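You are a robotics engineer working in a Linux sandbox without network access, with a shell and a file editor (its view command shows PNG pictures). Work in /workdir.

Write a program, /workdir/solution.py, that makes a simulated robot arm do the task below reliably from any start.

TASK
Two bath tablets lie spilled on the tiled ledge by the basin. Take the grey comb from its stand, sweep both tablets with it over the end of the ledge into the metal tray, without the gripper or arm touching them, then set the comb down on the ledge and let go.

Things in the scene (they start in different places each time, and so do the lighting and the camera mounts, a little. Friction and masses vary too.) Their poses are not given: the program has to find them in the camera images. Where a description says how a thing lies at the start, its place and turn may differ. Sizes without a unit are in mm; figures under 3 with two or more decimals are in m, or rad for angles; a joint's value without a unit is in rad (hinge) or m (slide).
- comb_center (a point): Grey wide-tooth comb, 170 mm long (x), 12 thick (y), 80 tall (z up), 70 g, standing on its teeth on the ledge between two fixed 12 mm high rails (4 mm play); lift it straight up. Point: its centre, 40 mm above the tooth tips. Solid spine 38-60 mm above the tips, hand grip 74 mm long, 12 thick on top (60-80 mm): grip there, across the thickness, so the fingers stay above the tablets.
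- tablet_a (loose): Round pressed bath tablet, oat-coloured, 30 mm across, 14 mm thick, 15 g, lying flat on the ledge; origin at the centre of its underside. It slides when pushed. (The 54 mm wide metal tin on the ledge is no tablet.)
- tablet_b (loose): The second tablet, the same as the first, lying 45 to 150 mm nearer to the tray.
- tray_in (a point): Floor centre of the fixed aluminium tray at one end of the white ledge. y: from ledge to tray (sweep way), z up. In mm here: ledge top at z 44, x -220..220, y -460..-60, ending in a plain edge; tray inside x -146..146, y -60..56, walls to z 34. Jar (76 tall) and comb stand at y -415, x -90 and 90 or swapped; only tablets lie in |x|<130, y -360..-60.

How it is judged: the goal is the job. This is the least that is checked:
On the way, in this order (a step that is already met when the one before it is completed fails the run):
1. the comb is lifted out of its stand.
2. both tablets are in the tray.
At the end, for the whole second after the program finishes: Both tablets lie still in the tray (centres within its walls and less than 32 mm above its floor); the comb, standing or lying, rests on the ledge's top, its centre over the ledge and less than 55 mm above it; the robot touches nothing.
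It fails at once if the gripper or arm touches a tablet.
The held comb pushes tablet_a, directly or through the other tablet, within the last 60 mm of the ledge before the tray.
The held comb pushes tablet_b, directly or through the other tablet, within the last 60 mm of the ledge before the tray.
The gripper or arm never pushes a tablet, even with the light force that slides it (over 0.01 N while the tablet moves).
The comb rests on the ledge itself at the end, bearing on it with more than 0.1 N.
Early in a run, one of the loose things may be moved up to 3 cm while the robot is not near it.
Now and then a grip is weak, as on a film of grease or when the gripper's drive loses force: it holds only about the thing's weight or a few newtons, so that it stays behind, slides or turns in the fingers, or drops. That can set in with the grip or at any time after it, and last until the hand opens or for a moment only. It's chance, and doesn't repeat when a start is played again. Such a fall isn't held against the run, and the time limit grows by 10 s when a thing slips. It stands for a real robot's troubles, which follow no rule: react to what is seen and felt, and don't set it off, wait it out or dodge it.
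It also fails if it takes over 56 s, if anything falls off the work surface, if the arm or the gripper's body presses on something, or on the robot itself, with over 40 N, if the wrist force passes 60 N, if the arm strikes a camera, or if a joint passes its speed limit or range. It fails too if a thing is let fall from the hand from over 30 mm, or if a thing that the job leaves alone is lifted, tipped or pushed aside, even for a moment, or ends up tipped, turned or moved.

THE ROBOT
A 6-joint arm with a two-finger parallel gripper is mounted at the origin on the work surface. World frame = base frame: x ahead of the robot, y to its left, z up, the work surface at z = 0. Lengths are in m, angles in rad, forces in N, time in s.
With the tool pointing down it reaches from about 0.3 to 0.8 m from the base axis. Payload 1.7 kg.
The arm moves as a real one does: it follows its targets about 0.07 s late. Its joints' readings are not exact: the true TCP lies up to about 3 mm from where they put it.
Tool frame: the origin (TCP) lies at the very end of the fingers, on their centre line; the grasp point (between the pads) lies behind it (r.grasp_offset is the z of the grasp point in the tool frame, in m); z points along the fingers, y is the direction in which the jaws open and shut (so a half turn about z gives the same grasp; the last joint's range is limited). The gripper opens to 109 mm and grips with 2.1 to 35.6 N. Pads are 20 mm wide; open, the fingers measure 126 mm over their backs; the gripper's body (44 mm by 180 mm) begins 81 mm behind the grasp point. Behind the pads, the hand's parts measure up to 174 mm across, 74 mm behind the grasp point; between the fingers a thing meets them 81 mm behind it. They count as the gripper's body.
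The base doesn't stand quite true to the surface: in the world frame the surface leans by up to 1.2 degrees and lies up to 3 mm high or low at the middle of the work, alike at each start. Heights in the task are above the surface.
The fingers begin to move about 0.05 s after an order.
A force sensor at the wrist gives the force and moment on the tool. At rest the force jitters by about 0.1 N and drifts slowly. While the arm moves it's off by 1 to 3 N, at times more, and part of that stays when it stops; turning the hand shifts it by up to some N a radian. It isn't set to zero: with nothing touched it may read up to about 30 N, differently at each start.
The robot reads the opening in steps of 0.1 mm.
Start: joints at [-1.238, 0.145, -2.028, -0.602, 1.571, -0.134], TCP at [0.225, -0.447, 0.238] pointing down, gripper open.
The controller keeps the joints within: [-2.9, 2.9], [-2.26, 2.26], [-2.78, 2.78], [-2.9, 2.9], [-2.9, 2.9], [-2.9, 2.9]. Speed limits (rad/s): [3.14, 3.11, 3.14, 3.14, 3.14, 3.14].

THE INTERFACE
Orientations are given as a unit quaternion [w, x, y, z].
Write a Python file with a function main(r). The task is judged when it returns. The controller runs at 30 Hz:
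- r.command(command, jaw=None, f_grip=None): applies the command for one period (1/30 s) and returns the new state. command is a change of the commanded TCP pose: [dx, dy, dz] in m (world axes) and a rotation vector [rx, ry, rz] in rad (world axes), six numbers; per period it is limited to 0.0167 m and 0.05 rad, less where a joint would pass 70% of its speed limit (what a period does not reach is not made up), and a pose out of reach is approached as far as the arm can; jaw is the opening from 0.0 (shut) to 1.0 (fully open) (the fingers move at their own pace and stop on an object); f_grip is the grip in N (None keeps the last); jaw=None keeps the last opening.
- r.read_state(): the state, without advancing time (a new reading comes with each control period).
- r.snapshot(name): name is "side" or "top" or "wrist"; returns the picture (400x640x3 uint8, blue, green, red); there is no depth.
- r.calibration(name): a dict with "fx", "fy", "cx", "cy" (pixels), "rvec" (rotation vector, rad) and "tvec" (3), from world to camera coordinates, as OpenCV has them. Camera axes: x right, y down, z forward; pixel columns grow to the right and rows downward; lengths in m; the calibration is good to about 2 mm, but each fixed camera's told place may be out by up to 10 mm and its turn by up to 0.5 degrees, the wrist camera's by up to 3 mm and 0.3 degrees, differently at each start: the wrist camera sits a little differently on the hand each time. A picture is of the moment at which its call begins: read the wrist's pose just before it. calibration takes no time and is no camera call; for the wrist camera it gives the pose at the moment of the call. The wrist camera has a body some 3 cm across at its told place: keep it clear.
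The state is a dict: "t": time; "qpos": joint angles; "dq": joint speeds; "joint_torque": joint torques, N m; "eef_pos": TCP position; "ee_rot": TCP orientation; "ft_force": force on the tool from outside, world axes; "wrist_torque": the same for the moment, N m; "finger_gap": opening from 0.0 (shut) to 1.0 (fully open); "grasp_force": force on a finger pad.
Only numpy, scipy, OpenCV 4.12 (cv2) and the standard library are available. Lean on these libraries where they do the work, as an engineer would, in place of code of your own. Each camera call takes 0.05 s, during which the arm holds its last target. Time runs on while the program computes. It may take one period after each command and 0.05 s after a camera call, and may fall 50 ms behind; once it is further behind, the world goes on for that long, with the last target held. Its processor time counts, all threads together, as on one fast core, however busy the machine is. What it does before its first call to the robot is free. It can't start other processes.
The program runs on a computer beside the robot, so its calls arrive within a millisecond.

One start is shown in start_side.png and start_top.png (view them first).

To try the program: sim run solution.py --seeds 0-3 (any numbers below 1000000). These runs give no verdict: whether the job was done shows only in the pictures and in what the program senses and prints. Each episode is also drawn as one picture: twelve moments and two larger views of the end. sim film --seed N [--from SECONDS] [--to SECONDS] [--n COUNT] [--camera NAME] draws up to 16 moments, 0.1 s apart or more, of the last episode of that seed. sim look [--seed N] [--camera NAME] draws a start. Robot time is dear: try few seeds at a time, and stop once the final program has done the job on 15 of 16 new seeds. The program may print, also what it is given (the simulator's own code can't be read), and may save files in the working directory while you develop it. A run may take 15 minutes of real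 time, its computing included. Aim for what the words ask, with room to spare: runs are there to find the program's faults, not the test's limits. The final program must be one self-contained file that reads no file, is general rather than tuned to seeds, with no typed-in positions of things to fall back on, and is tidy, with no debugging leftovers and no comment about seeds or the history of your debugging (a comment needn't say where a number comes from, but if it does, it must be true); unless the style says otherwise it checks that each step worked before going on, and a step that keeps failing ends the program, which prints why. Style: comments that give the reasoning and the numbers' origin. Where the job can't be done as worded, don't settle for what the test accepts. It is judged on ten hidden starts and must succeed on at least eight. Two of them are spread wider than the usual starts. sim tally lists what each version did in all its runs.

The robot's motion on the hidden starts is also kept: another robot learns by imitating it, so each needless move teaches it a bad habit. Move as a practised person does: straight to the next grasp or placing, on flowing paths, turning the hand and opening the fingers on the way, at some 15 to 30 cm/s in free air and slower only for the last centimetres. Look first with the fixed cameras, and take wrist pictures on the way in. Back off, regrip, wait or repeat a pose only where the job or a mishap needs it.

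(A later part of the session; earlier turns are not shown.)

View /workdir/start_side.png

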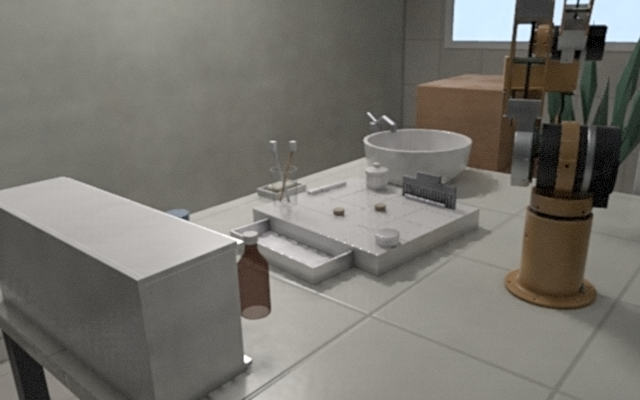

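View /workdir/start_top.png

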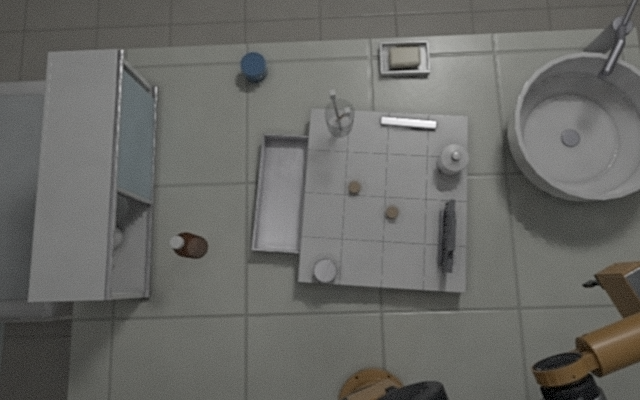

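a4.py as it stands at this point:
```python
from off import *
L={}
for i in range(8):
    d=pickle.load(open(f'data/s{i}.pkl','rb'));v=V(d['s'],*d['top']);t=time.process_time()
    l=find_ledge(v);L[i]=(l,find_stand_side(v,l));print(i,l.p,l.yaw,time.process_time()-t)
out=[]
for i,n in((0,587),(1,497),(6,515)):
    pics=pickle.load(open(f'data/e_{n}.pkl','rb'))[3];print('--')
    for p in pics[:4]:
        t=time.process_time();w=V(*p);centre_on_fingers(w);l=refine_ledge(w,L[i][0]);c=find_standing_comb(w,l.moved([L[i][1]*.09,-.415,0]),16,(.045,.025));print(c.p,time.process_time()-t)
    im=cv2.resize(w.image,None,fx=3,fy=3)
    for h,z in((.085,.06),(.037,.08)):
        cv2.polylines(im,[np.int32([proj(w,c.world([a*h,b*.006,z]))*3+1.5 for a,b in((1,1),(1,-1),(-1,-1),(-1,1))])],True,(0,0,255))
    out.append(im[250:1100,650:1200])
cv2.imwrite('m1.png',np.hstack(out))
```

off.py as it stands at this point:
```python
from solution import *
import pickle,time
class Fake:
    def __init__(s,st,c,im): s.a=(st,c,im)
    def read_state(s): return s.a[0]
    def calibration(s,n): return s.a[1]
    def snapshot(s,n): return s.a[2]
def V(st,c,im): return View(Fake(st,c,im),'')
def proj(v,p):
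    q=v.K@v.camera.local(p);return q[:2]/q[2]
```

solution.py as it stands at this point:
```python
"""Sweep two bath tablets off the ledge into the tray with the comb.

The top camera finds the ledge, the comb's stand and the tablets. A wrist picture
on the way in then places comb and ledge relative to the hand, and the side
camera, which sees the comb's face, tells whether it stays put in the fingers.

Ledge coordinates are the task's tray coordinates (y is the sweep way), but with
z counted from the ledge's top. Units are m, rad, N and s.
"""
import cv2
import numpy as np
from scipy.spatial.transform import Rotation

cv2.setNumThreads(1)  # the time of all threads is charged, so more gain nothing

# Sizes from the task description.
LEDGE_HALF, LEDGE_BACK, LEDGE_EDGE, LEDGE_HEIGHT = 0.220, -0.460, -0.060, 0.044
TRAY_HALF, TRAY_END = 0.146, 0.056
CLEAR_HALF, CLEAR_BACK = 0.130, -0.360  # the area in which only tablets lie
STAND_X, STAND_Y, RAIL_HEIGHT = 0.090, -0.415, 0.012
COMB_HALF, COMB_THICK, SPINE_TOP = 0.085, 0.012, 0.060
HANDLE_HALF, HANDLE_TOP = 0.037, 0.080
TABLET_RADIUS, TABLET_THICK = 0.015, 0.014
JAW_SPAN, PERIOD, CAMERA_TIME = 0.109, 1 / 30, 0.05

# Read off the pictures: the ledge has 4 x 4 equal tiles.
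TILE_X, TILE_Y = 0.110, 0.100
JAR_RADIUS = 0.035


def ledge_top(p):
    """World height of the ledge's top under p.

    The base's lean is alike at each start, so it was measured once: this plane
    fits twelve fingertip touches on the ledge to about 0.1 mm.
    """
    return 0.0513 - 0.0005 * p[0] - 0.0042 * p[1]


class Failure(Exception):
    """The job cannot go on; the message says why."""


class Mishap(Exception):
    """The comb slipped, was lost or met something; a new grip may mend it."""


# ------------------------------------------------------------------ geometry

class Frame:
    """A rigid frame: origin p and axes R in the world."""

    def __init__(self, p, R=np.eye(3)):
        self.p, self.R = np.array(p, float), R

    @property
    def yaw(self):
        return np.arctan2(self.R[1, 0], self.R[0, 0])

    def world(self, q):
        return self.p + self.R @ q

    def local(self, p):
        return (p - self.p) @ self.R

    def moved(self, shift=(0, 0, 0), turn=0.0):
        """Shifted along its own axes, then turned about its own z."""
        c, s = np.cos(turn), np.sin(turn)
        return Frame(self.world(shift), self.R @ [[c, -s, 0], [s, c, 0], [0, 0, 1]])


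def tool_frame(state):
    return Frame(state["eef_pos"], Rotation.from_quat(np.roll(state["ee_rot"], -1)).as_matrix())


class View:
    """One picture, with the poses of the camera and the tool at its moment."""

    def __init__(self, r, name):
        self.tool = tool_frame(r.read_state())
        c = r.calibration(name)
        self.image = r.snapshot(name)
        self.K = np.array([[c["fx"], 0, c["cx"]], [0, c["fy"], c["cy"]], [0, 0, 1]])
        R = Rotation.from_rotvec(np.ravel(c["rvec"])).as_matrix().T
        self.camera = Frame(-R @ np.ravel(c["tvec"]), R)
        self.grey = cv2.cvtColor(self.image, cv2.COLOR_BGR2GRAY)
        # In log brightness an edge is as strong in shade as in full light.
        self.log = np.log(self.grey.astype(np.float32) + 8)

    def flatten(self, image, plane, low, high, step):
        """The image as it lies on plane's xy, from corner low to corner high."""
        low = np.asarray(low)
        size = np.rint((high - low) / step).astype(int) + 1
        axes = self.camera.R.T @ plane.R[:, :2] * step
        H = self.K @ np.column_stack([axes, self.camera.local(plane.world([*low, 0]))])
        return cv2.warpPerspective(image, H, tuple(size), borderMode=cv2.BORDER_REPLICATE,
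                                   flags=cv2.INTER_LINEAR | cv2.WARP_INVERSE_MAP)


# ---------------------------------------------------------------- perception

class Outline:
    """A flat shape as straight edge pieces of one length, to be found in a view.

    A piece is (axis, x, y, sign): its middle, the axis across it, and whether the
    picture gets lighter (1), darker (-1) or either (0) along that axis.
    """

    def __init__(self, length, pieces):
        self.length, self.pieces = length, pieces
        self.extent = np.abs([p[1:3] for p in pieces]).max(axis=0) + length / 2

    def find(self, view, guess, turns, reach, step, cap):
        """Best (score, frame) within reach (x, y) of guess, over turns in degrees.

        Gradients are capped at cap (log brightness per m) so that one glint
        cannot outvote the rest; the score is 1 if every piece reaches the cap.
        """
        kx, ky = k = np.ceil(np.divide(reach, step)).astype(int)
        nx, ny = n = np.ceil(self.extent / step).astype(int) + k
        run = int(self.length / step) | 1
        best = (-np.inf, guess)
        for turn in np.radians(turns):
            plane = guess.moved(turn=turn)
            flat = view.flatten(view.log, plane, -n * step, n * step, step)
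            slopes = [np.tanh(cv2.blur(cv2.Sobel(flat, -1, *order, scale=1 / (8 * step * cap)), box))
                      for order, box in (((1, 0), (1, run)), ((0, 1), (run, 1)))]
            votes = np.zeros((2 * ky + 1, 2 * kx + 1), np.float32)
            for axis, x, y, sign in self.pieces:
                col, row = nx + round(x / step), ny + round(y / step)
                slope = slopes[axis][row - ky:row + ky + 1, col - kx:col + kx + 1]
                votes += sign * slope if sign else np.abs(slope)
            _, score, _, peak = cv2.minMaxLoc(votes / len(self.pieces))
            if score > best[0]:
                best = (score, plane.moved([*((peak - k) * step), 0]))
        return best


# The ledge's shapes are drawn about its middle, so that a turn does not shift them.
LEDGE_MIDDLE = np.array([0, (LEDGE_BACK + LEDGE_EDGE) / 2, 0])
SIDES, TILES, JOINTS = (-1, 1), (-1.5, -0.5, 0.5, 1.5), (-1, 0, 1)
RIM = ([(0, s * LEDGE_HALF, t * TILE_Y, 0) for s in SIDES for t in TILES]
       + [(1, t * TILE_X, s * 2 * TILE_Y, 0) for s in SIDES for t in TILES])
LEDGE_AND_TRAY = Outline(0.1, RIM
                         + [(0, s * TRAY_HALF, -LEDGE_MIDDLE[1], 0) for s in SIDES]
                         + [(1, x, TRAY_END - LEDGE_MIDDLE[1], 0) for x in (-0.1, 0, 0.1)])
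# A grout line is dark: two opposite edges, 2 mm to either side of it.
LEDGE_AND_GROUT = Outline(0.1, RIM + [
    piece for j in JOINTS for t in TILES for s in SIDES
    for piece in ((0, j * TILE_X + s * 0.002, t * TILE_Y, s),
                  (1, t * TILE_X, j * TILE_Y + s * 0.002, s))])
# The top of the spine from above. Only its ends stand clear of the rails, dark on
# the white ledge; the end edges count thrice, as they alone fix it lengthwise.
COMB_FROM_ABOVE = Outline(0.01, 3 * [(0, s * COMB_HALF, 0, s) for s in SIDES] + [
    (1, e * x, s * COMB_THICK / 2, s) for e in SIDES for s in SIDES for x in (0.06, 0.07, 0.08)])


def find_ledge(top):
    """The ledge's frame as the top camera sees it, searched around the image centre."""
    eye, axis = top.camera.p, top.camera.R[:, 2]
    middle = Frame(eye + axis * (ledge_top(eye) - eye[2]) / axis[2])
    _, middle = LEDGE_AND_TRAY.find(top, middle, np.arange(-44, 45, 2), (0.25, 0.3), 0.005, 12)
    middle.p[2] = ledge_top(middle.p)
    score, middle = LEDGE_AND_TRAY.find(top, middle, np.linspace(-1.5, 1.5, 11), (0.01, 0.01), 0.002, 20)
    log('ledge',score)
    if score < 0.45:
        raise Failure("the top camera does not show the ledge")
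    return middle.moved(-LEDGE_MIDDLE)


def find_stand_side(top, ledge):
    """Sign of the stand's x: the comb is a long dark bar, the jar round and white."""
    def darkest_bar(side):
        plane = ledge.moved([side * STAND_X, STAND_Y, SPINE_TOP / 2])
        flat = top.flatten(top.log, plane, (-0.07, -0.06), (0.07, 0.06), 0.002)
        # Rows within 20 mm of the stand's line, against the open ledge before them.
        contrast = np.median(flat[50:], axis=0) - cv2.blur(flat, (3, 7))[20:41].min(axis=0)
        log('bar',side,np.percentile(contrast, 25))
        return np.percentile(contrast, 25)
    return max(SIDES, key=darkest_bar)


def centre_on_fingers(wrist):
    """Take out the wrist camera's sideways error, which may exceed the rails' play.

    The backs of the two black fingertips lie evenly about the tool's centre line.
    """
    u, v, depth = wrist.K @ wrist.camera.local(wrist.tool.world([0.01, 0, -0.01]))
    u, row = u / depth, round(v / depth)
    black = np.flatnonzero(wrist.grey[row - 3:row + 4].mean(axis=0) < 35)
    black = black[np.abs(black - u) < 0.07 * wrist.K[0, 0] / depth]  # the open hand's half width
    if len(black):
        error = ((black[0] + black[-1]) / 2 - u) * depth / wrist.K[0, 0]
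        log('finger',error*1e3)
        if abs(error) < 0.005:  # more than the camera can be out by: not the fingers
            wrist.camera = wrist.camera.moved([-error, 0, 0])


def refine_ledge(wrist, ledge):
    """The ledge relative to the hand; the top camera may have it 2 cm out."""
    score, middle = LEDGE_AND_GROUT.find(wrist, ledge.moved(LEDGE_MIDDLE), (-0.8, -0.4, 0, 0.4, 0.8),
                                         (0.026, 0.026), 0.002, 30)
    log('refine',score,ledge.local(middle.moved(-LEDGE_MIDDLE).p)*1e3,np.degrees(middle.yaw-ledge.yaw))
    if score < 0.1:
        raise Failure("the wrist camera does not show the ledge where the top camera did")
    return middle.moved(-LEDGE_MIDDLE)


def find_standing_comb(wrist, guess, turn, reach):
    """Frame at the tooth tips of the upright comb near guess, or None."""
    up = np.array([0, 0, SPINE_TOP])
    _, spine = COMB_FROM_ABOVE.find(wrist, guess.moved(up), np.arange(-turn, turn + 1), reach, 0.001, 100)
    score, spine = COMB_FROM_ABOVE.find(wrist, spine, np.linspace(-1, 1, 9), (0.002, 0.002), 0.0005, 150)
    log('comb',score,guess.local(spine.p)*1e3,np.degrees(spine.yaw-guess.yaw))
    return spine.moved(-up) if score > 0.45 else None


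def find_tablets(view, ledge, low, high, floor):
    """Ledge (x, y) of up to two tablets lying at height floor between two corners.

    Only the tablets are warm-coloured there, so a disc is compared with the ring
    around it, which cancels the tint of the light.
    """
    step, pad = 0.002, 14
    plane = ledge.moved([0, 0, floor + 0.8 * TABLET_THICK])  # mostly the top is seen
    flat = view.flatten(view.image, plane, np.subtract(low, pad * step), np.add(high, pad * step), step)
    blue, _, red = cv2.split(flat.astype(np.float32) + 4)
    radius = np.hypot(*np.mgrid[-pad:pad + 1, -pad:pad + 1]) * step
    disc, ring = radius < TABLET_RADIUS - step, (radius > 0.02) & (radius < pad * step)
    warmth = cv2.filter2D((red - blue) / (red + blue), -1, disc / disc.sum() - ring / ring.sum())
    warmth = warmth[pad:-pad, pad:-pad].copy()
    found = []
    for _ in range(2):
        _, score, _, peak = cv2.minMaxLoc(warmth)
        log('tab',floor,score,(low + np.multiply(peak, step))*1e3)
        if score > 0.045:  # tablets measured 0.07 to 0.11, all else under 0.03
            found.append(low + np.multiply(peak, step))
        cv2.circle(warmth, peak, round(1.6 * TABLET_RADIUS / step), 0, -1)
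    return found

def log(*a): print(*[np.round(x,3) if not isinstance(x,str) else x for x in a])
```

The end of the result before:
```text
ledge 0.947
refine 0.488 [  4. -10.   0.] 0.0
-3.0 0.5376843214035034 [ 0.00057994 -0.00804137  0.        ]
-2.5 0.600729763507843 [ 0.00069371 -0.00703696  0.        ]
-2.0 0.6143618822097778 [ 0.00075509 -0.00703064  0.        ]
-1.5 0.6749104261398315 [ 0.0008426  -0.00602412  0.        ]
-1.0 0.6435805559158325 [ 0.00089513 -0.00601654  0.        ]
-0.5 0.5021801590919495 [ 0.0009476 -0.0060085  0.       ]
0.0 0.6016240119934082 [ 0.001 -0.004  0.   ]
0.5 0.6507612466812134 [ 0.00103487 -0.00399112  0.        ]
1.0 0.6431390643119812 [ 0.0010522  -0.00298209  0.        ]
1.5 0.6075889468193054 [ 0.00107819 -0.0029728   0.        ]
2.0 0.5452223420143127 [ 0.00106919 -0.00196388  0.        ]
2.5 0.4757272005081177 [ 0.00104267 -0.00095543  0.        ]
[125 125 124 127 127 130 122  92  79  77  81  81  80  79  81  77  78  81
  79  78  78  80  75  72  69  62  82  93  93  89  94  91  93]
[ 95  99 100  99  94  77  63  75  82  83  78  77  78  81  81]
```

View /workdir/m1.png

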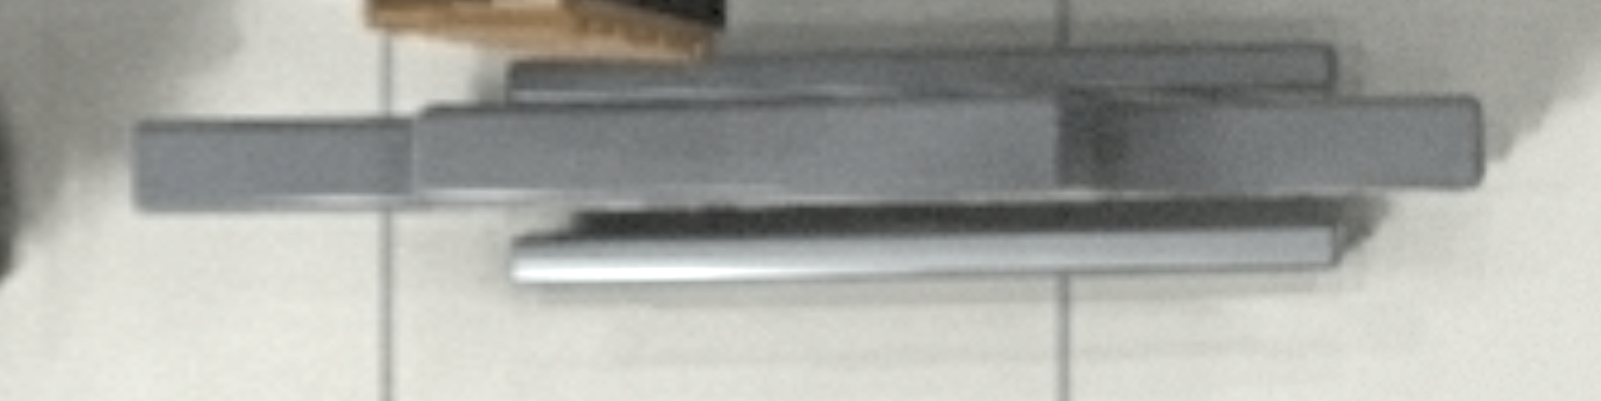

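```bash
cd /workdir; python3 - <<'E'
s=open('solution.py').read()
a=s.index('# The top of the spine from above');b=s.index('def find_ledge')
s=s[:a]+'''# The top of the spine from above: only its last 14 mm stand clear of the rails
# and their shadows, dark on the white ledge.
COMB_FROM_ABOVE = Outline(0.006, [
    piece for e in SIDES for s in SIDES
    for piece in ((0, e * COMB_HALF, s * COMB_THICK / 4, e),
                  (1, e * 0.081, s * COMB_THICK / 2, s), (1, e * 0.074, s * COMB_THICK / 2, s))])


'''+s[b:]
s=s.replace("np.arange(-turn, turn + 1), reach, 0.001, 100)","np.arange(-turn, turn, 0.7), reach, 0.001, 70)").replace("0.0005, 150","0.0005, 120")
a=s.index('def log(')
s=s[:a]+'''

# -------------------------------------------------------------------- motion

class Arm:
    """Moves the downward-pointing tool on flowing paths. Poses are (x, y, z, yaw).

    A lead point runs along straight lines; the tool is sent to a weighted mean
    of its last 0.4 s, which rounds the corners and eases starts and stops.
    """

    BLEND = np.hanning(14)[1:-1] / np.hanning(14).sum()
    TURN_SPEED = 1.0

    def __init__(self, r):
        self.r, self.state = r, r.read_state()
        tool = tool_frame(self.state)
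        self.sent, self.sent_rotation = np.append(tool.p, tool.yaw), Rotation.from_matrix(tool.R)
        self.trail = deque([self.sent] * len(self.BLEND), len(self.BLEND))
        self.jaw, self.grip, self.guard = JAW_SPAN, GRIP_FORCE, None

    @property
    def lead(self):
        return self.trail[-1]

    @property
    def gap(self):
        return self.state["finger_gap"] * JAW_SPAN

    def step(self, lead):
        self.trail.append(lead)
        pose = self.BLEND @ np.array(self.trail)
        rotation = Rotation.from_euler("xz", [np.pi, pose[3]])
        change = np.r_[pose[:3] - self.sent[:3], (rotation * self.sent_rotation.inv()).as_rotvec()]
        self.state = self.r.command(change, jaw=self.jaw / JAW_SPAN, f_grip=self.grip)
        self.sent, self.sent_rotation = pose, rotation
        if self.guard:
            self.guard()

    def go(self, p, yaw, speed):
        """Run the lead to a pose; the tool is still under way when this returns."""
        start, goal = self.lead, np.append(p, yaw)
        time = max(np.linalg.norm(p - start[:3]) / speed, abs(yaw - start[3]) / self.TURN_SPEED)
        for lead in np.linspace(start, goal, max(1, round(time / PERIOD)) + 1)[1:]:
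            self.step(lead)

    def wait(self, time):
        for _ in range(round(time / PERIOD)):
            self.step(self.lead)

    def arrive(self):
        """Let the tool catch up with the lead."""
        self.wait(len(self.BLEND) * PERIOD)

'''+s[a:]
s=s.replace("import cv2\n","from collections import deque\n\nimport cv2\n",1)
open('solution.py','w').write(s)
open('nom.py','w').write(s+'''
GRIP_FORCE=15
def main(r):
    top=View(r,'top');lt=find_ledge(top);side=find_stand_side(top,lt)
    arm=Arm(r);arm.jaw=.05
    st=lt.moved([side*STAND_X,STAND_Y,0])
    arm.go(st.world([0,0,.175]),st.yaw,.28);arm.go(st.world([0,0,.135]),st.yaw,.13)
    w=View(r,'wrist');centre_on_fingers(w);l=refine_ledge(w,lt);c=find_standing_comb(w,l.moved([side*.09,-.415,0]),16,(.045,.025))
    def at(x,y,h):
        p=l.world([x,y,0]);p[2]=ledge_top(p)+h+.055;return p
    x,y,_=l.local(c.p)
    arm.go(at(x,y,.04),c.yaw,.13);arm.jaw=.035;arm.go(at(x,y,0),c.yaw,.11);arm.wait(.3);arm.jaw=0;arm.wait(.1)
    T=find_tablets(View(r,'top'),lt,(-.13,-.37),(.13,-.06),0);arm.wait(.3)
    View(r,'side');View(r,'wrist')
    arm.go(at(x,y,.03),c.yaw,.1);arm.wait(.2);View(r,'side');View(r,'wrist')
    xs=np.mean(T,0)[0];ys=np.min(T,0)[1]-.045
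    arm.go(at(x-side*.03,-.36,.025),l.yaw,.18);arm.go(at(xs,ys,.02),l.yaw,.18);arm.go(at(xs,ys,.005),l.yaw,.06)
    View(r,'side');View(r,'wrist')
    arm.go(at(xs,-.07,.005),l.yaw,.13);arm.arrive();View(r,'side');View(r,'wrist')
    arm.go(at(xs,-.14,.005),l.yaw,.15);arm.arrive();View(r,'side')
    for v,f in((View(r,'wrist'),l),(View(r,'top'),lt)):
        find_tablets(v,f,(-.13,-.37),(.13,-.06),0);find_tablets(v,f,(-.14,-.055),(.14,.05),-.044)
    arm.grip=5
    arm.go(at(xs,-.14,-.001),l.yaw,.02);arm.arrive();arm.jaw=.04;arm.wait(.3);arm.go(at(xs,-.14,.07),l.yaw,.15);arm.arrive();View(r,'side');View(r,'wrist')
''')
E
python3 a4.py | grep -A1 comb
cat > harness.py <<'E'

import pickle as _pk
class _Rec:
    def __init__(s,r): s.r=r;s.log=[];s.pics=[];s.grasp_offset=r.grasp_offset;s.p=np.array(r.read_state()['eef_pos']);s.mem={}
    def read_state(s): return s.r.read_state()
    def calibration(s,n): return s.r.calibration(n)
    def snapshot(s,n):
        st=s.r.read_state();c=s.r.calibration(n);im=s.r.snapshot(n);s.pics.append((n,st,c,im));return im
    def command(s,c,jaw=None,f_grip=None):
        if '_fault' in globals(): jaw,f_grip=_fault(s,jaw,f_grip)
        st=s.r.command(c,jaw=jaw,f_grip=f_grip);s.p=s.p+c[:3];s.log.append((s.p,st,jaw));return st
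_main=main
def main(r):
    q=_Rec(r)
    try:_main(q)
    finally:
        tag='%06d'%(abs(r.calibration('top')['tvec'][0])*1e6%1e6);print('tag',tag)
        _pk.dump((q.log,q.pics),open(f'/workdir/data/r_{tag}.pkl','wb'))
E
cat nom.py harness.py > dev.py; sim run dev.py --seeds 4-7
```

```text
comb 0.87 [ 2.277  3.652 60.   ] 3.35
[ 0.65482204 -0.25291149  0.05142197] 0.0357980830000002
--
comb 0.869 [ 2.345  3.118 60.   ] 3.4
[ 0.65482906 -0.25344984  0.05142197] 0.038175820000000193
--
comb 0.929 [ 0.311  3.028 60.   ] 3.35
[ 0.65478427 -0.25353595  0.05142197] 0.03919097100000002
--
comb 0.924 [ 0.847  3.047 60.   ] 3.4
[ 0.65531941 -0.2535777   0.05142197] 0.038294583999999965
--
comb 0.838 [ 0.92  -3.522 60.   ] -1.3
[ 0.60910972 -0.05088121  0.0505874 ] 0.039078378000000136
--
comb 0.842 [ 2.375 -5.555 60.   ] -1.3
[ 0.60857093 -0.05097441  0.0505874 ] 0.038385501000000044
--
comb 0.893 [ 0.877 -5.521 60.   ] -1.05
[ 0.60906673 -0.05088548  0.0505874 ] 0.03854599199999997
--
comb 0.883 [ 0.873 -5.521 60.   ] -1.05
[ 0.60906239 -0.05088587  0.0505874 ] 0.03834732400000007
--
comb 0.957 [ 6.55  1.27 60.  ] -2.25
[ 0.42681824 -0.10359291  0.05085039] 0.038930210999999826
--
comb 0.946 [ 6.051  1.29  60.   ] -2.25
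[ 0.42631943 -0.10355846  0.05085039] 0.03928387399999966
--
comb 0.972 [ 6.051  1.29  60.   ] -2.25
[ 0.42631943 -0.10355846  0.05085039] 0.03866616200000017
--
comb 0.964 [ 6.531  0.775 60.   ] -2.25
[ 0.42678409 -0.10408737  0.05085039] 0.03994212899999994
seed 4: ran (12.0 s)
  peaks (forces smoothed over 0.04 s; joint_speed as a share of its limit): {'wrist_N': 1.67, 'joint_speed': 0.23}
  printed:
    ledge 0.868
    bar -1 0.103
    bar 1 0.762
    finger 1.554
    refine 0.488 [ 6.453 -5.885  0.   ] 0.8
    comb 0.708 [ 3.064  0.783 60.   ] -4.35
    tab 0 0.098 [  36. -182.]
    tab 0 0.088 [  36. -304.]
    tab 0 0.102 [ -82. -130.]
    tab 0 0.088 [ -82. -370.]
    tab -0.044 0.107 [ 62. -29.]
    tab -0.044 0.106 [ 28. -27.]
    tab 0 0.193 [-104. -162.]
    tab 0 0.14 [-128. -164.]
    tab -0.044 0.089 [ 88. -55.]
    tab -0.044 0.086 [ 28. -29.]
    tag 076818
seed 5: ran (11.9 s)
  peaks (forces smoothed over 0.04 s; joint_speed as a share of its limit): {'wrist_N': 6.93, 'joint_speed': 0.21}
  printed:
    ledge 0.874
    bar -1 0.682
    bar 1 0.03
    finger 2.383
    refine 0.446 [4.171 2.036 0.   ] 0.4
    comb 0.793 [-5.133 -0.951 60.   ] -6.2
    tab 0 0.097 [ -16. -168.]
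    tab 0 0.096 [   0. -272.]
    tab 0 0.114 [-126. -330.]
    tab 0 0.112 [-126. -370.]
    tab -0.044 0.092 [-24. -31.]
    tab -0.044 0.079 [  6. -29.]
    tab 0 0.142 [  60. -126.]
    tab 0 0.123 [ -94. -172.]
    tab -0.044 0.091 [-24. -27.]
    tab -0.044 0.069 [88.  9.]
    tag 064276
seed 6: ran (11.57 s)
  peaks (forces smoothed over 0.04 s; joint_speed as a share of its limit): {'wrist_N': 6.62, 'joint_speed': 0.21}
  printed:
    ledge 0.863
    bar -1 0.39
    bar 1 0.106
    finger 2.657
    refine 0.476 [0. 2. 0.] 0.0
    comb 0.953 [ 6.548  1.272 60.   ] -2.0
    tab 0 0.076 [ -30. -202.]
    tab 0 0.075 [ -22. -264.]
    tab 0 0.082 [ -68. -122.]
    tab 0 0.067 [ -72. -158.]
    tab -0.044 0.115 [-18. -25.]
    tab -0.044 0.112 [-48. -27.]
    tab 0 0.116 [   6. -138.]
    tab 0 0.115 [ -2. -96.]
    tab -0.044 0.079 [-50. -25.]
    tab -0.044 0.069 [ -6. -25.]
    tag 070055
seed 7: ran (12.27 s)
  peaks (forces smoothed over 0.04 s; joint_speed as a share of its limit): {'wrist_N': 10.44, 'joint_speed': 0.19}
  printed:
    ledge 0.822
    bar -1 0.087
    bar 1 0.536
    finger -0.375
    refine 0.626 [-2.  0.  0.] 0.0
    comb 0.923 [ 3.989  0.3   60.   ] 4.55
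    tab 0 0.086 [  22. -276.]
    tab 0 0.085 [ -30. -180.]
    tab 0 0.104 [-128.  -82.]
    tab 0 0.101 [ -46. -120.]
    tab -0.044 0.15 [-20. -19.]
    tab -0.044 0.149 [ 26. -19.]
    tab 0 0.176 [  30. -122.]
    tab 0 0.143 [ 16. -88.]
    tab -0.044 0.106 [-26. -21.]
    tab -0.044 0.045 [68. 17.]
    tag 028408
seed 4 drawn, picture: /workdir/pics/film_15_4.png
seed 5 drawn, picture: /workdir/pics/film_15_5.png
seed 6 drawn, picture: /workdir/pics/film_15_6.png
seed 7 drawn, picture: /workdir/pics/film_15_7.png
4 run
```

```bash
cd /workdir; cat > a6.py <<'E'
from off import *
rows=[];S=[]
for t in('076818','064276','070055','028408'):
    lg,pics=pickle.load(open(f'data/r_{t}.pkl','rb'))
    W=[p[3] for p in pics if p[0]=='wrist'];T=[p[3] for p in pics if p[0]=='top']
    rows.append(np.hstack([T[1][:,170:560],T[2][:,170:560],W[2],W[5][:,:450]]))
    row=[]
    for p in pics:
        if p[0]=='side':
            v=V(*p[1:]);f=Frame(v.tool.p,v.tool.R@[[1,0,0],[0,0,-1],[0,1,0]])
            row.append(cv2.convertScaleAbs(v.flatten(v.image,f,(-.12,-.05),(.12,.09),.00088),alpha=1.4))
    S.append(np.hstack(row))
cv2.imwrite('m1.png',np.vstack(rows));cv2.imwrite('m2.png',np.vstack(S))
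E
python3 a6.py
cat > tr.py <<'E'
from off import *
import sys
lg,pics=pickle.load(open(f'data/r_{sys.argv[1]}.pkl','rb'));a,b,n=map(float,sys.argv[2:5])
np.set_printoptions(precision=1,suppress=True,linewidth=200)
L=[x for x in lg if a<x[1]['t']<b];s0=L[0][1]
for p,s,j in L[::int(n)]: print('%.2f'%s['t'],p[:2]*1e3,'h%.1f'%((s['eef_pos'][2]-ledge_top(p))*1e3-55),(s['eef_pos']-p)*1e3,'F',s['ft_force']-s0['ft_force'],'M',(s['wrist_torque']-s0['wrist_torque'])*100,'gap %.1f gf %.1f'%(s['finger_gap']*109,s['grasp_force']))
E
python3 tr.py 028408 3.2 12 2
```

View /workdir/m1.png

View /workdir/m2.png

```text
3.23 [592.2 -60.3] h4.0 [ 0.3 -0.5  3.4] F [0. 0. 0.] M [0. 0. 0.] gap 35.0 gf 0.0
3.30 [592.2 -60.3] h1.2 [-0.  -0.4  1.2] F [-0.   0.1  0.2] M [0.8 0.6 1.9] gap 35.0 gf 0.0
3.37 [592.2 -60.3] h0.8 [ 0.1 -0.4  0.8] F [-0.   0.3  0.6] M [1.  0.6 0.9] gap 31.6 gf 0.0
3.48 [592.2 -60.3] h1.0 [ 0.3 -0.5  1. ] F [-0.2  0.2  0.6] M [4.2 2.2 0.6] gap 15.4 gf 0.2
3.55 [592.2 -60.3] h1.0 [ 0.3 -0.5  1. ] F [-0.1  0.3  0.7] M [2.2 1.  1.1] gap 12.0 gf 15.0
3.62 [592.2 -60.3] h1.0 [ 0.3 -0.5  1. ] F [-0.1  0.3  0.7] M [ 1.  -0.9  1.8] gap 12.0 gf 15.0
3.68 [592.2 -60.3] h1.0 [ 0.3 -0.5  1. ] F [-0.1  0.3  0.7] M [ 0.4 -2.4  1. ] gap 12.0 gf 15.0
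3.85 [592.2 -60.3] h1.0 [ 0.3 -0.5  1. ] F [-0.1  0.2  0.7] M [-0.1 -1.4  2.3] gap 12.0 gf 15.0
3.92 [592.2 -60.3] h1.0 [ 0.3 -0.5  0.5] F [-0.1  0.1  0.7] M [-0.8 -0.3  2.8] gap 12.0 gf 15.0
3.98 [592.2 -60.3] h1.0 [ 0.3 -0.5 -1.4] F [-0.1  0.2  0.7] M [-0.1  0.4 -0.8] gap 12.0 gf 15.0
4.05 [592.2 -60.3] h1.7 [ 0.3 -0.5 -4.6] F [0.5 0.4 0.1] M [ 1.3 -3.1  1.4] gap 12.0 gf 15.0
4.12 [592.2 -60.3] h3.6 [-1.4 -0.1 -8.2] F [-0.5 -0.5 -0.8] M [ 1.5 -0.1  1.3] gap 12.0 gf 15.0
4.18 [592.2 -60.3] h8.5 [-2.6  0.2 -9.6] F [-0.5 -0.3 -0.5] M [3.2 1.6 1.2] gap 12.0 gf 15.0
4.25 [592.2 -60.3] h16.7 [-1.7 -0.  -7. ] F [ 0.  -0.  -0.7] M [1.8 1.1 2.1] gap 12.0 gf 15.0
4.32 [592.2 -60.3] h24.9 [-0.2 -0.4 -2.7] F [-0.3  0.1  0.7] M [ 1.3 -0.1  1.6] gap 12.0 gf 15.0
4.48 [592.1 -60.1] h30.7 [ 0.6 -0.8  1.3] F [ 0.2  0.4 -0. ] M [1.  0.2 0.4] gap 12.0 gf 15.0
4.55 [591.2 -58.2] h29.9 [ 0.6 -2.4  0.1] F [-0.1  0.5 -0.4] M [1.3 0.6 1.1] gap 12.0 gf 15.0
4.62 [588.9 -53.4] h30.7 [ 3.  -6.3  1.3] F [ 0.3 -0.4  0.1] M [-4.7 -6.3  1.4] gap 12.0 gf 15.0
4.68 [585.1 -45.3] h30.2 [ 4.4 -9.8  1.5] F [ 0.8 -0.9 -0.2] M [-4.8 -3.3  2. ] gap 12.0 gf 15.0
4.75 [580.2 -34.9] h28.9 [  4.9 -11.8   1.2] F [ 0.1  0.1 -0.3] M [-4.6 -1.4  1.4] gap 12.0 gf 15.0
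4.82 [574.8 -23.8] h27.8 [  5.1 -12.1   1.1] F [-0.7  0.4  0.2] M [ 1.7 -1.2  0.4] gap 12.0 gf 15.0
4.88 [568.7 -13.2] h27.0 [  5.7 -11.1   1.2] F [-0.3 -0.1 -0.3] M [ 3.5 -2.7  2.5] gap 12.0 gf 15.0
4.95 [561.4  -3.9] h26.1 [ 6.9 -9.5  1.2] F [0.4 0.4 0.3] M [ 3.3 -3.9  1. ] gap 12.0 gf 15.0
5.02 [552.6   4. ] h25.1 [ 8.3 -7.9  1.1] F [0.4 1.  0.5] M [ 3.6 -2.6  1.7] gap 12.0 gf 15.0
5.08 [542.9  11. ] h24.2 [ 9.2 -6.8  0.9] F [0.1 1.2 0.4] M [ 2.8 -2.3 -0.4] gap 12.0 gf 15.0
5.15 [532.9  17.6] h23.4 [ 9.5 -6.5  0.9] F [ 0.6 -0.4 -0.5] M [ 2.7 -1.3  1. ] gap 12.0 gf 15.0
5.22 [522.8  24.2] h22.8 [ 9.4 -6.6  1. ] F [ 0.3 -0.4  0.3] M [0.7 1.  1.8] gap 12.0 gf 15.0
5.28 [513.5  30.4] h22.2 [ 8.8 -6.3  1.4] F [-0.3 -0.2 -0.3] M [ 2.3  0.4 -0.9] gap 12.0 gf 15.0
5.35 [506.3  35.1] h21.4 [ 6.9 -5.   2.3] F [-0.1 -0.4 -0.6] M [2.8 2.8 1.8] gap 12.0 gf 15.0
5.42 [502.   37.9] h20.2 [ 4.2 -3.   3.6] F [-0.3  0.7  0.2] M [2.5 5.5 1.1] gap 12.0 gf 15.0
5.58 [500.4  39. ] h17.9 [ 1.1 -0.5  4.5] F [-0.   0.6 -0.1] M [2.9 1.8 1.3] gap 12.0 gf 15.0
5.65 [500.2  39.9] h17.3 [ 2.3 -1.4  7.4] F [ 0.1 -0.1  0.6] M [-1.5 -1.   0.8] gap 12.0 gf 15.0
5.72 [500.3  42.3] h13.6 [ 1.7 -3.2  6.3] F [ 0.1 -0.4 -0.1] M [-3.2  0.  -0.5] gap 12.0 gf 15.0
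5.78 [500.6  47.3] h8.8 [ 0.3 -5.7  3.1] F [-0.6 -0.5  0.1] M [-4.7  1.   2.5] gap 12.0 gf 6.4
5.85 [501.   54.5] h5.6 [-0.9 -7.9  0.5] F [-0.3 -0.5  0.7] M [-3.5 -1.3  2.6] gap 12.0 gf 3.4
5.92 [501.6  62.9] h4.8 [-1.4 -9.  -0.2] F [-0.2 -0.8  5.6] M [-33.8 -15.3  -0.2] gap 12.0 gf 15.0
5.98 [502.1  71.6] h5.1 [-1.5 -8.6  0.1] F [-0.6 -0.5  0.1] M [1.2 1.7 0.9] gap 12.0 gf 15.0
6.05 [502.6  80.2] h5.9 [-0.8 -7.9  0.9] F [ 0.1  0.5 -0.3] M [-1.5 -0.1  0.7] gap 12.0 gf 15.0
6.12 [503.2  88.8] h6.1 [-0.6 -7.5  1.1] F [ 0.1 -0.4 -0.3] M [1.3 0.5 1.3] gap 12.0 gf 15.0
6.18 [503.7  97.5] h6.1 [-0.5 -7.5  1.1] F [-0.1  0.6 -0.3] M [-0.4  0.8 -0.1] gap 12.0 gf 15.0
6.25 [504.2 106.1] h6.0 [-0.4 -7.5  1. ] F [-0.2  0.9  0.5] M [-0.1  0.   0.9] gap 12.0 gf 15.0
6.32 [504.7 114.8] h6.0 [-0.4 -7.6  1. ] F [-0.  -0.   0.4] M [-0.1  0.3  1.5] gap 12.0 gf 15.0
6.38 [505.3 123.4] h5.9 [-0.4 -7.7  0.9] F [0.2 0.1 0. ] M [1.5 0.3 0.5] gap 12.0 gf 15.0
6.45 [505.8 132. ] h5.9 [-0.3 -7.8  0.9] F [0.3 0.5 0.2] M [ 0.9 -1.4  0.3] gap 12.0 gf 15.0
6.52 [506.3 140.7] h5.9 [-0.3 -7.8  0.9] F [-0.4  0.3  0.1] M [ 0.6 -0.5  1.5] gap 12.0 gf 15.0
6.58 [506.8 149.3] h5.9 [-0.3 -7.8  0.9] F [-0.   0.2  0.1] M [ 1.3 -0.3  0.2] gap 12.0 gf 15.0
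6.65 [507.4 158. ] h5.9 [-0.3 -7.8  0.9] F [0.6 0.2 0.7] M [0.6 0.1 1.4] gap 12.0 gf 15.0
6.72 [507.9 166.6] h5.9 [-0.3 -7.8  0.9] F [-0.6 -0.3 -0.2] M [ 0.5  1.2 -1.2] gap 12.0 gf 15.0
6.78 [508.4 175.2] h5.9 [-0.3 -7.9  0.9] F [ 0.1 -0.4  0.1] M [-1.9  0.5  0.9] gap 12.0 gf 15.0
6.85 [509.  183.9] h5.9 [-0.3 -7.8  0.9] F [ 0.4 -0.6  0.1] M [-0.9 -0.2 -0.4] gap 12.0 gf 15.0
6.92 [509.5 192.5] h5.8 [-0.3 -7.8  0.9] F [ 0.  -0.2  0. ] M [0.5 1.6 2.3] gap 12.0 gf 15.0
6.98 [510.  201.2] h5.8 [-0.3 -7.8  0.8] F [-0.1 -0.1  0.7] M [ 0.4 -0.9  0.7] gap 12.0 gf 15.0
7.05 [510.5 209.8] h5.8 [-0.3 -7.8  0.8] F [-0.9  0.6  0.6] M [-0.2 -0.2  0.2] gap 12.0 gf 15.0
7.12 [511.1 218.4] h5.8 [-0.4 -7.8  0.8] F [-0.3  0.1  0.1] M [-1.2 -0.8  1.4] gap 12.0 gf 15.0
7.18 [511.6 227.1] h5.8 [-0.4 -7.8  0.8] F [ 0.1 -0.2  0.1] M [-0.1  0.6  0.3] gap 12.0 gf 15.0
7.25 [512.1 235.7] h5.8 [-0.4 -7.8  0.8] F [-0.1 -0.2  0.3] M [0.1 1.6 1.5] gap 12.0 gf 15.0
7.32 [512.7 244.3] h5.8 [-0.4 -7.8  0.8] F [0.3 0.5 0.5] M [-1.3 -0.7  2. ] gap 12.0 gf 15.0
7.38 [513.2 253. ] h5.8 [-0.4 -7.8  0.8] F [ 0.3  0.7 -0.3] M [-0.3 -0.8  1.3] gap 12.0 gf 15.0
7.45 [513.7 261.6] h5.8 [-0.3 -7.9  0.8] F [-0.1 -0.1 -0.3] M [-1.  -0.1 -0.3] gap 12.0 gf 15.0
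7.52 [514.2 270.2] h5.8 [-0.3 -7.8  0.8] F [-0.2  0.1  0.2] M [0.5 0.9 1.6] gap 12.0 gf 15.0
7.58 [514.7 278.2] h5.8 [-0.3 -7.3  0.8] F [-0.   0.3  0.2] M [1.9 0.5 0.5] gap 12.0 gf 15.0
7.65 [515.1 284.4] h5.8 [-0.2 -5.5  0.8] F [ 0.5  1.  -0.5] M [ 1.6 -0.2 -0. ] gap 12.0 gf 15.0
7.72 [515.3 288.1] h5.7 [-0.2 -3.   0.7] F [ 0.4  0.7 -0.3] M [ 4.9 -1.6  1.6] gap 12.0 gf 15.0
7.78 [515.4 289.5] h5.5 [-0.1 -0.8  0.5] F [ 0.4  0.8 -0.4] M [ 5.2 -0.8  2.3] gap 12.0 gf 15.0
7.85 [515.4 289.7] h5.5 [-0.1  0.   0.5] F [ 0.2  0.7 -0.1] M [ 2.2 -1.   0.4] gap 12.0 gf 15.0
8.02 [515.4 289.7] h5.4 [-0.1  0.1  0.4] F [-0.   0.4  0.1] M [1.7 2.1 0.6] gap 12.0 gf 15.0
8.08 [515.4 288.9] h5.4 [-0.1  0.8  0.4] F [0.1 0.2 0.1] M [2.1 0.1 2. ] gap 12.0 gf 15.0
8.15 [515.2 286.1] h5.4 [0.1 3.5 0.4] F [-0.3  0.8 -0.1] M [4.1 1.3 0.5] gap 12.0 gf 15.0
8.22 [514.9 280.3] h4.9 [ 0.5  7.2 -0.1] F [-0.3  6.5  3.3] M [71.9 -0.8  2.8] gap 12.0 gf 15.0
8.28 [514.4 272. ] h4.9 [ 0.9  9.9 -0.1] F [0.3 1.4 6. ] M [48.6 -9.7  3.3] gap 12.0 gf 14.9
8.35 [513.8 262.3] h4.9 [ 0.8 10.8 -0.1] F [1.1 0.7 4.4] M [ 41.8 -17.8   1.4] gap 12.0 gf 15.0
8.42 [513.1 252.3] h4.9 [ 0.7 10.5 -0.1] F [-0.3  2.8  3.9] M [ 31.3 -14.7   2.4] gap 12.0 gf 15.0
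8.48 [512.5 242.3] h4.8 [ 0.6  9.6 -0.2] F [0.  1.3 3.3] M [ 18.6 -17.8   2.6] gap 12.0 gf 15.0
8.55 [512.  233.1] h4.8 [ 0.4  8.2 -0.2] F [0. 1. 2.] M [  9.6 -13.8   3.6] gap 12.0 gf 15.0
8.62 [511.5 225.9] h4.9 [ 0.1  5.7 -0.1] F [-0.1  0.7  2. ] M [  4.4 -11.8   5.1] gap 12.0 gf 15.0
8.68 [511.3 221.7] h5.0 [-0.   2.5 -0. ] F [0.1 0.1 0.3] M [ 1.2 -5.6  2.5] gap 12.0 gf 15.0
8.75 [511.2 220.1] h5.1 [-0.2 -0.2  0.1] F [ 0.1 -0.3  0.2] M [-0.9 -1.3  1.5] gap 12.0 gf 15.0
8.82 [511.2 219.8] h5.1 [-0.2 -1.3  0.1] F [0.  0.2 0. ] M [-1.1  0.2  1.7] gap 12.0 gf 15.0
9.03 [511.2 219.8] h5.4 [ 0.1 -1.2  0.4] F [0.  0.6 0. ] M [2.4 0.  0.6] gap 12.0 gf 5.0
9.10 [511.2 219.8] h5.5 [ 0.2 -1.2  0.6] F [ 0.2  0.4 -0.3] M [2.  0.8 2.4] gap 12.0 gf 5.0
9.17 [511.2 219.8] h5.6 [ 0.3 -1.2  1.1] F [ 0.2  0.5 -0.4] M [1.7 0.5 1.5] gap 12.0 gf 5.0
9.23 [511.2 219.8] h5.9 [ 0.6 -1.1  2.1] F [ 0.   0.6 -0.4] M [0.7 1.1 3.1] gap 12.0 gf 5.0
9.30 [511.2 219.8] h6.4 [ 1.2 -0.9  3.8] F [-0.1  0.4 -0.1] M [1.8 1.7 0.8] gap 12.0 gf 5.0
9.37 [511.2 219.8] h6.6 [ 1.7 -0.8  5.2] F [0.1 0.3 0.2] M [ 0.5 -0.1  1.8] gap 12.0 gf 5.0
9.43 [511.2 219.8] h5.1 [ 1.5 -0.8  4.8] F [-0.3  0.3  0.2] M [ 2.3 -0.3  1.4] gap 12.0 gf 5.0
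9.50 [511.2 219.8] h3.1 [ 1.3 -0.9  3.7] F [-0.1  0.4  1.1] M [7.4 0.6 1.9] gap 12.0 gf 5.0
9.57 [511.2 219.8] h2.6 [ 1.8 -0.6  3.5] F [-3.   0.4 10.4] M [-9.9 56.8  0.8] gap 12.1 gf 5.0
9.63 [511.2 219.8] h2.5 [ 2.  -0.4  3.5] F [-2.9 -0.8 10.9] M [-33.1  52.4   0.2] gap 12.1 gf 5.0
9.70 [511.2 219.8] h2.5 [ 2.  -0.4  3.5] F [-2.2 -0.9 10.2] M [-31.5  45.2  -0.7] gap 12.1 gf 5.0
9.77 [511.2 219.8] h2.3 [ 1.8 -0.4  3.3] F [0.2 0.5 0.9] M [ 2.1 -0.6  0.1] gap 12.6 gf 0.0
9.83 [511.2 219.8] h1.5 [ 1.3 -0.6  2.5] F [-0.1  0.3  0.2] M [ 0.6  0.1 -0.5] gap 19.5 gf 0.0
9.90 [511.2 219.8] h0.9 [ 1.1 -0.7  1.9] F [0.3 0.2 0.6] M [ 2.2 -2.5  2.4] gap 29.1 gf 0.0
9.97 [511.2 219.8] h0.6 [ 1.  -0.7  1.6] F [0.2 0.2 0.7] M [ 2.  -1.2  0.8] gap 37.1 gf 0.0
10.03 [511.2 219.8] h0.4 [ 0.8 -0.5  1.4] F [-0.   0.3  0.5] M [3.8 0.3 1.8] gap 39.2 gf 0.0
10.10 [511.2 219.8] h0.4 [ 0.8 -0.4  0.6] F [0.1 0.4 0.6] M [ 3.1 -1.   0.1] gap 39.9 gf 0.0
10.17 [511.2 219.8] h0.2 [ 0.4 -0.4 -2.5] F [0.4 0.3 1. ] M [ 4.5 -1.9  2.6] gap 40.0 gf 0.0
10.23 [511.2 219.8] h-0.4 [-1.7 -1.  -8.9] F [ 0.3  0.9 -0.6] M [ 4.4 -0.5  1.6] gap 40.0 gf 0.0
10.30 [511.2 219.8] h3.2 [ -3.7  -1.6 -13.8] F [-0.3  0.8 -0.6] M [0.4 1.5 1.6] gap 40.0 gf 0.0
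10.37 [511.2 219.8] h11.9 [ -3.8  -1.6 -15. ] F [-0.9  0.4 -0.3] M [0.7 0.4 2.8] gap 40.0 gf 0.0
10.43 [511.2 219.8] h23.1 [ -3.   -1.4 -13.9] F [0.3 0.1 0.7] M [0.8 0.2 1.6] gap 40.0 gf 0.0
10.50 [511.2 219.8] h34.5 [ -2.4  -1.2 -12.7] F [ 0.2 -0.3  0.9] M [ 1.7 -1.2  0.8] gap 40.0 gf 0.0
10.57 [511.2 219.8] h45.1 [ -2.1  -1.1 -11.4] F [0.  0.2 1.5] M [3.1 0.1 0.9] gap 40.0 gf 0.0
10.63 [511.2 219.8] h54.8 [-1.9 -1.1 -9. ] F [-1.   0.3  1.6] M [1.3 0.1 1.2] gap 40.0 gf 0.0
10.70 [511.2 219.8] h62.7 [-1.5 -0.9 -5.4] F [-0.9  0.9  1.1] M [ 0.4 -1.   1.5] gap 40.0 gf 0.0
10.77 [511.2 219.8] h67.6 [-1.1 -0.8 -2.1] F [-0.3  0.2  1.1] M [0.5 1.8 0.6] gap 40.0 gf 0.0
10.83 [511.2 219.8] h69.5 [-0.8 -0.7 -0.5] F [0.  0.4 1.2] M [ 2.6 -0.3  0.6] gap 40.0 gf 0.0
```

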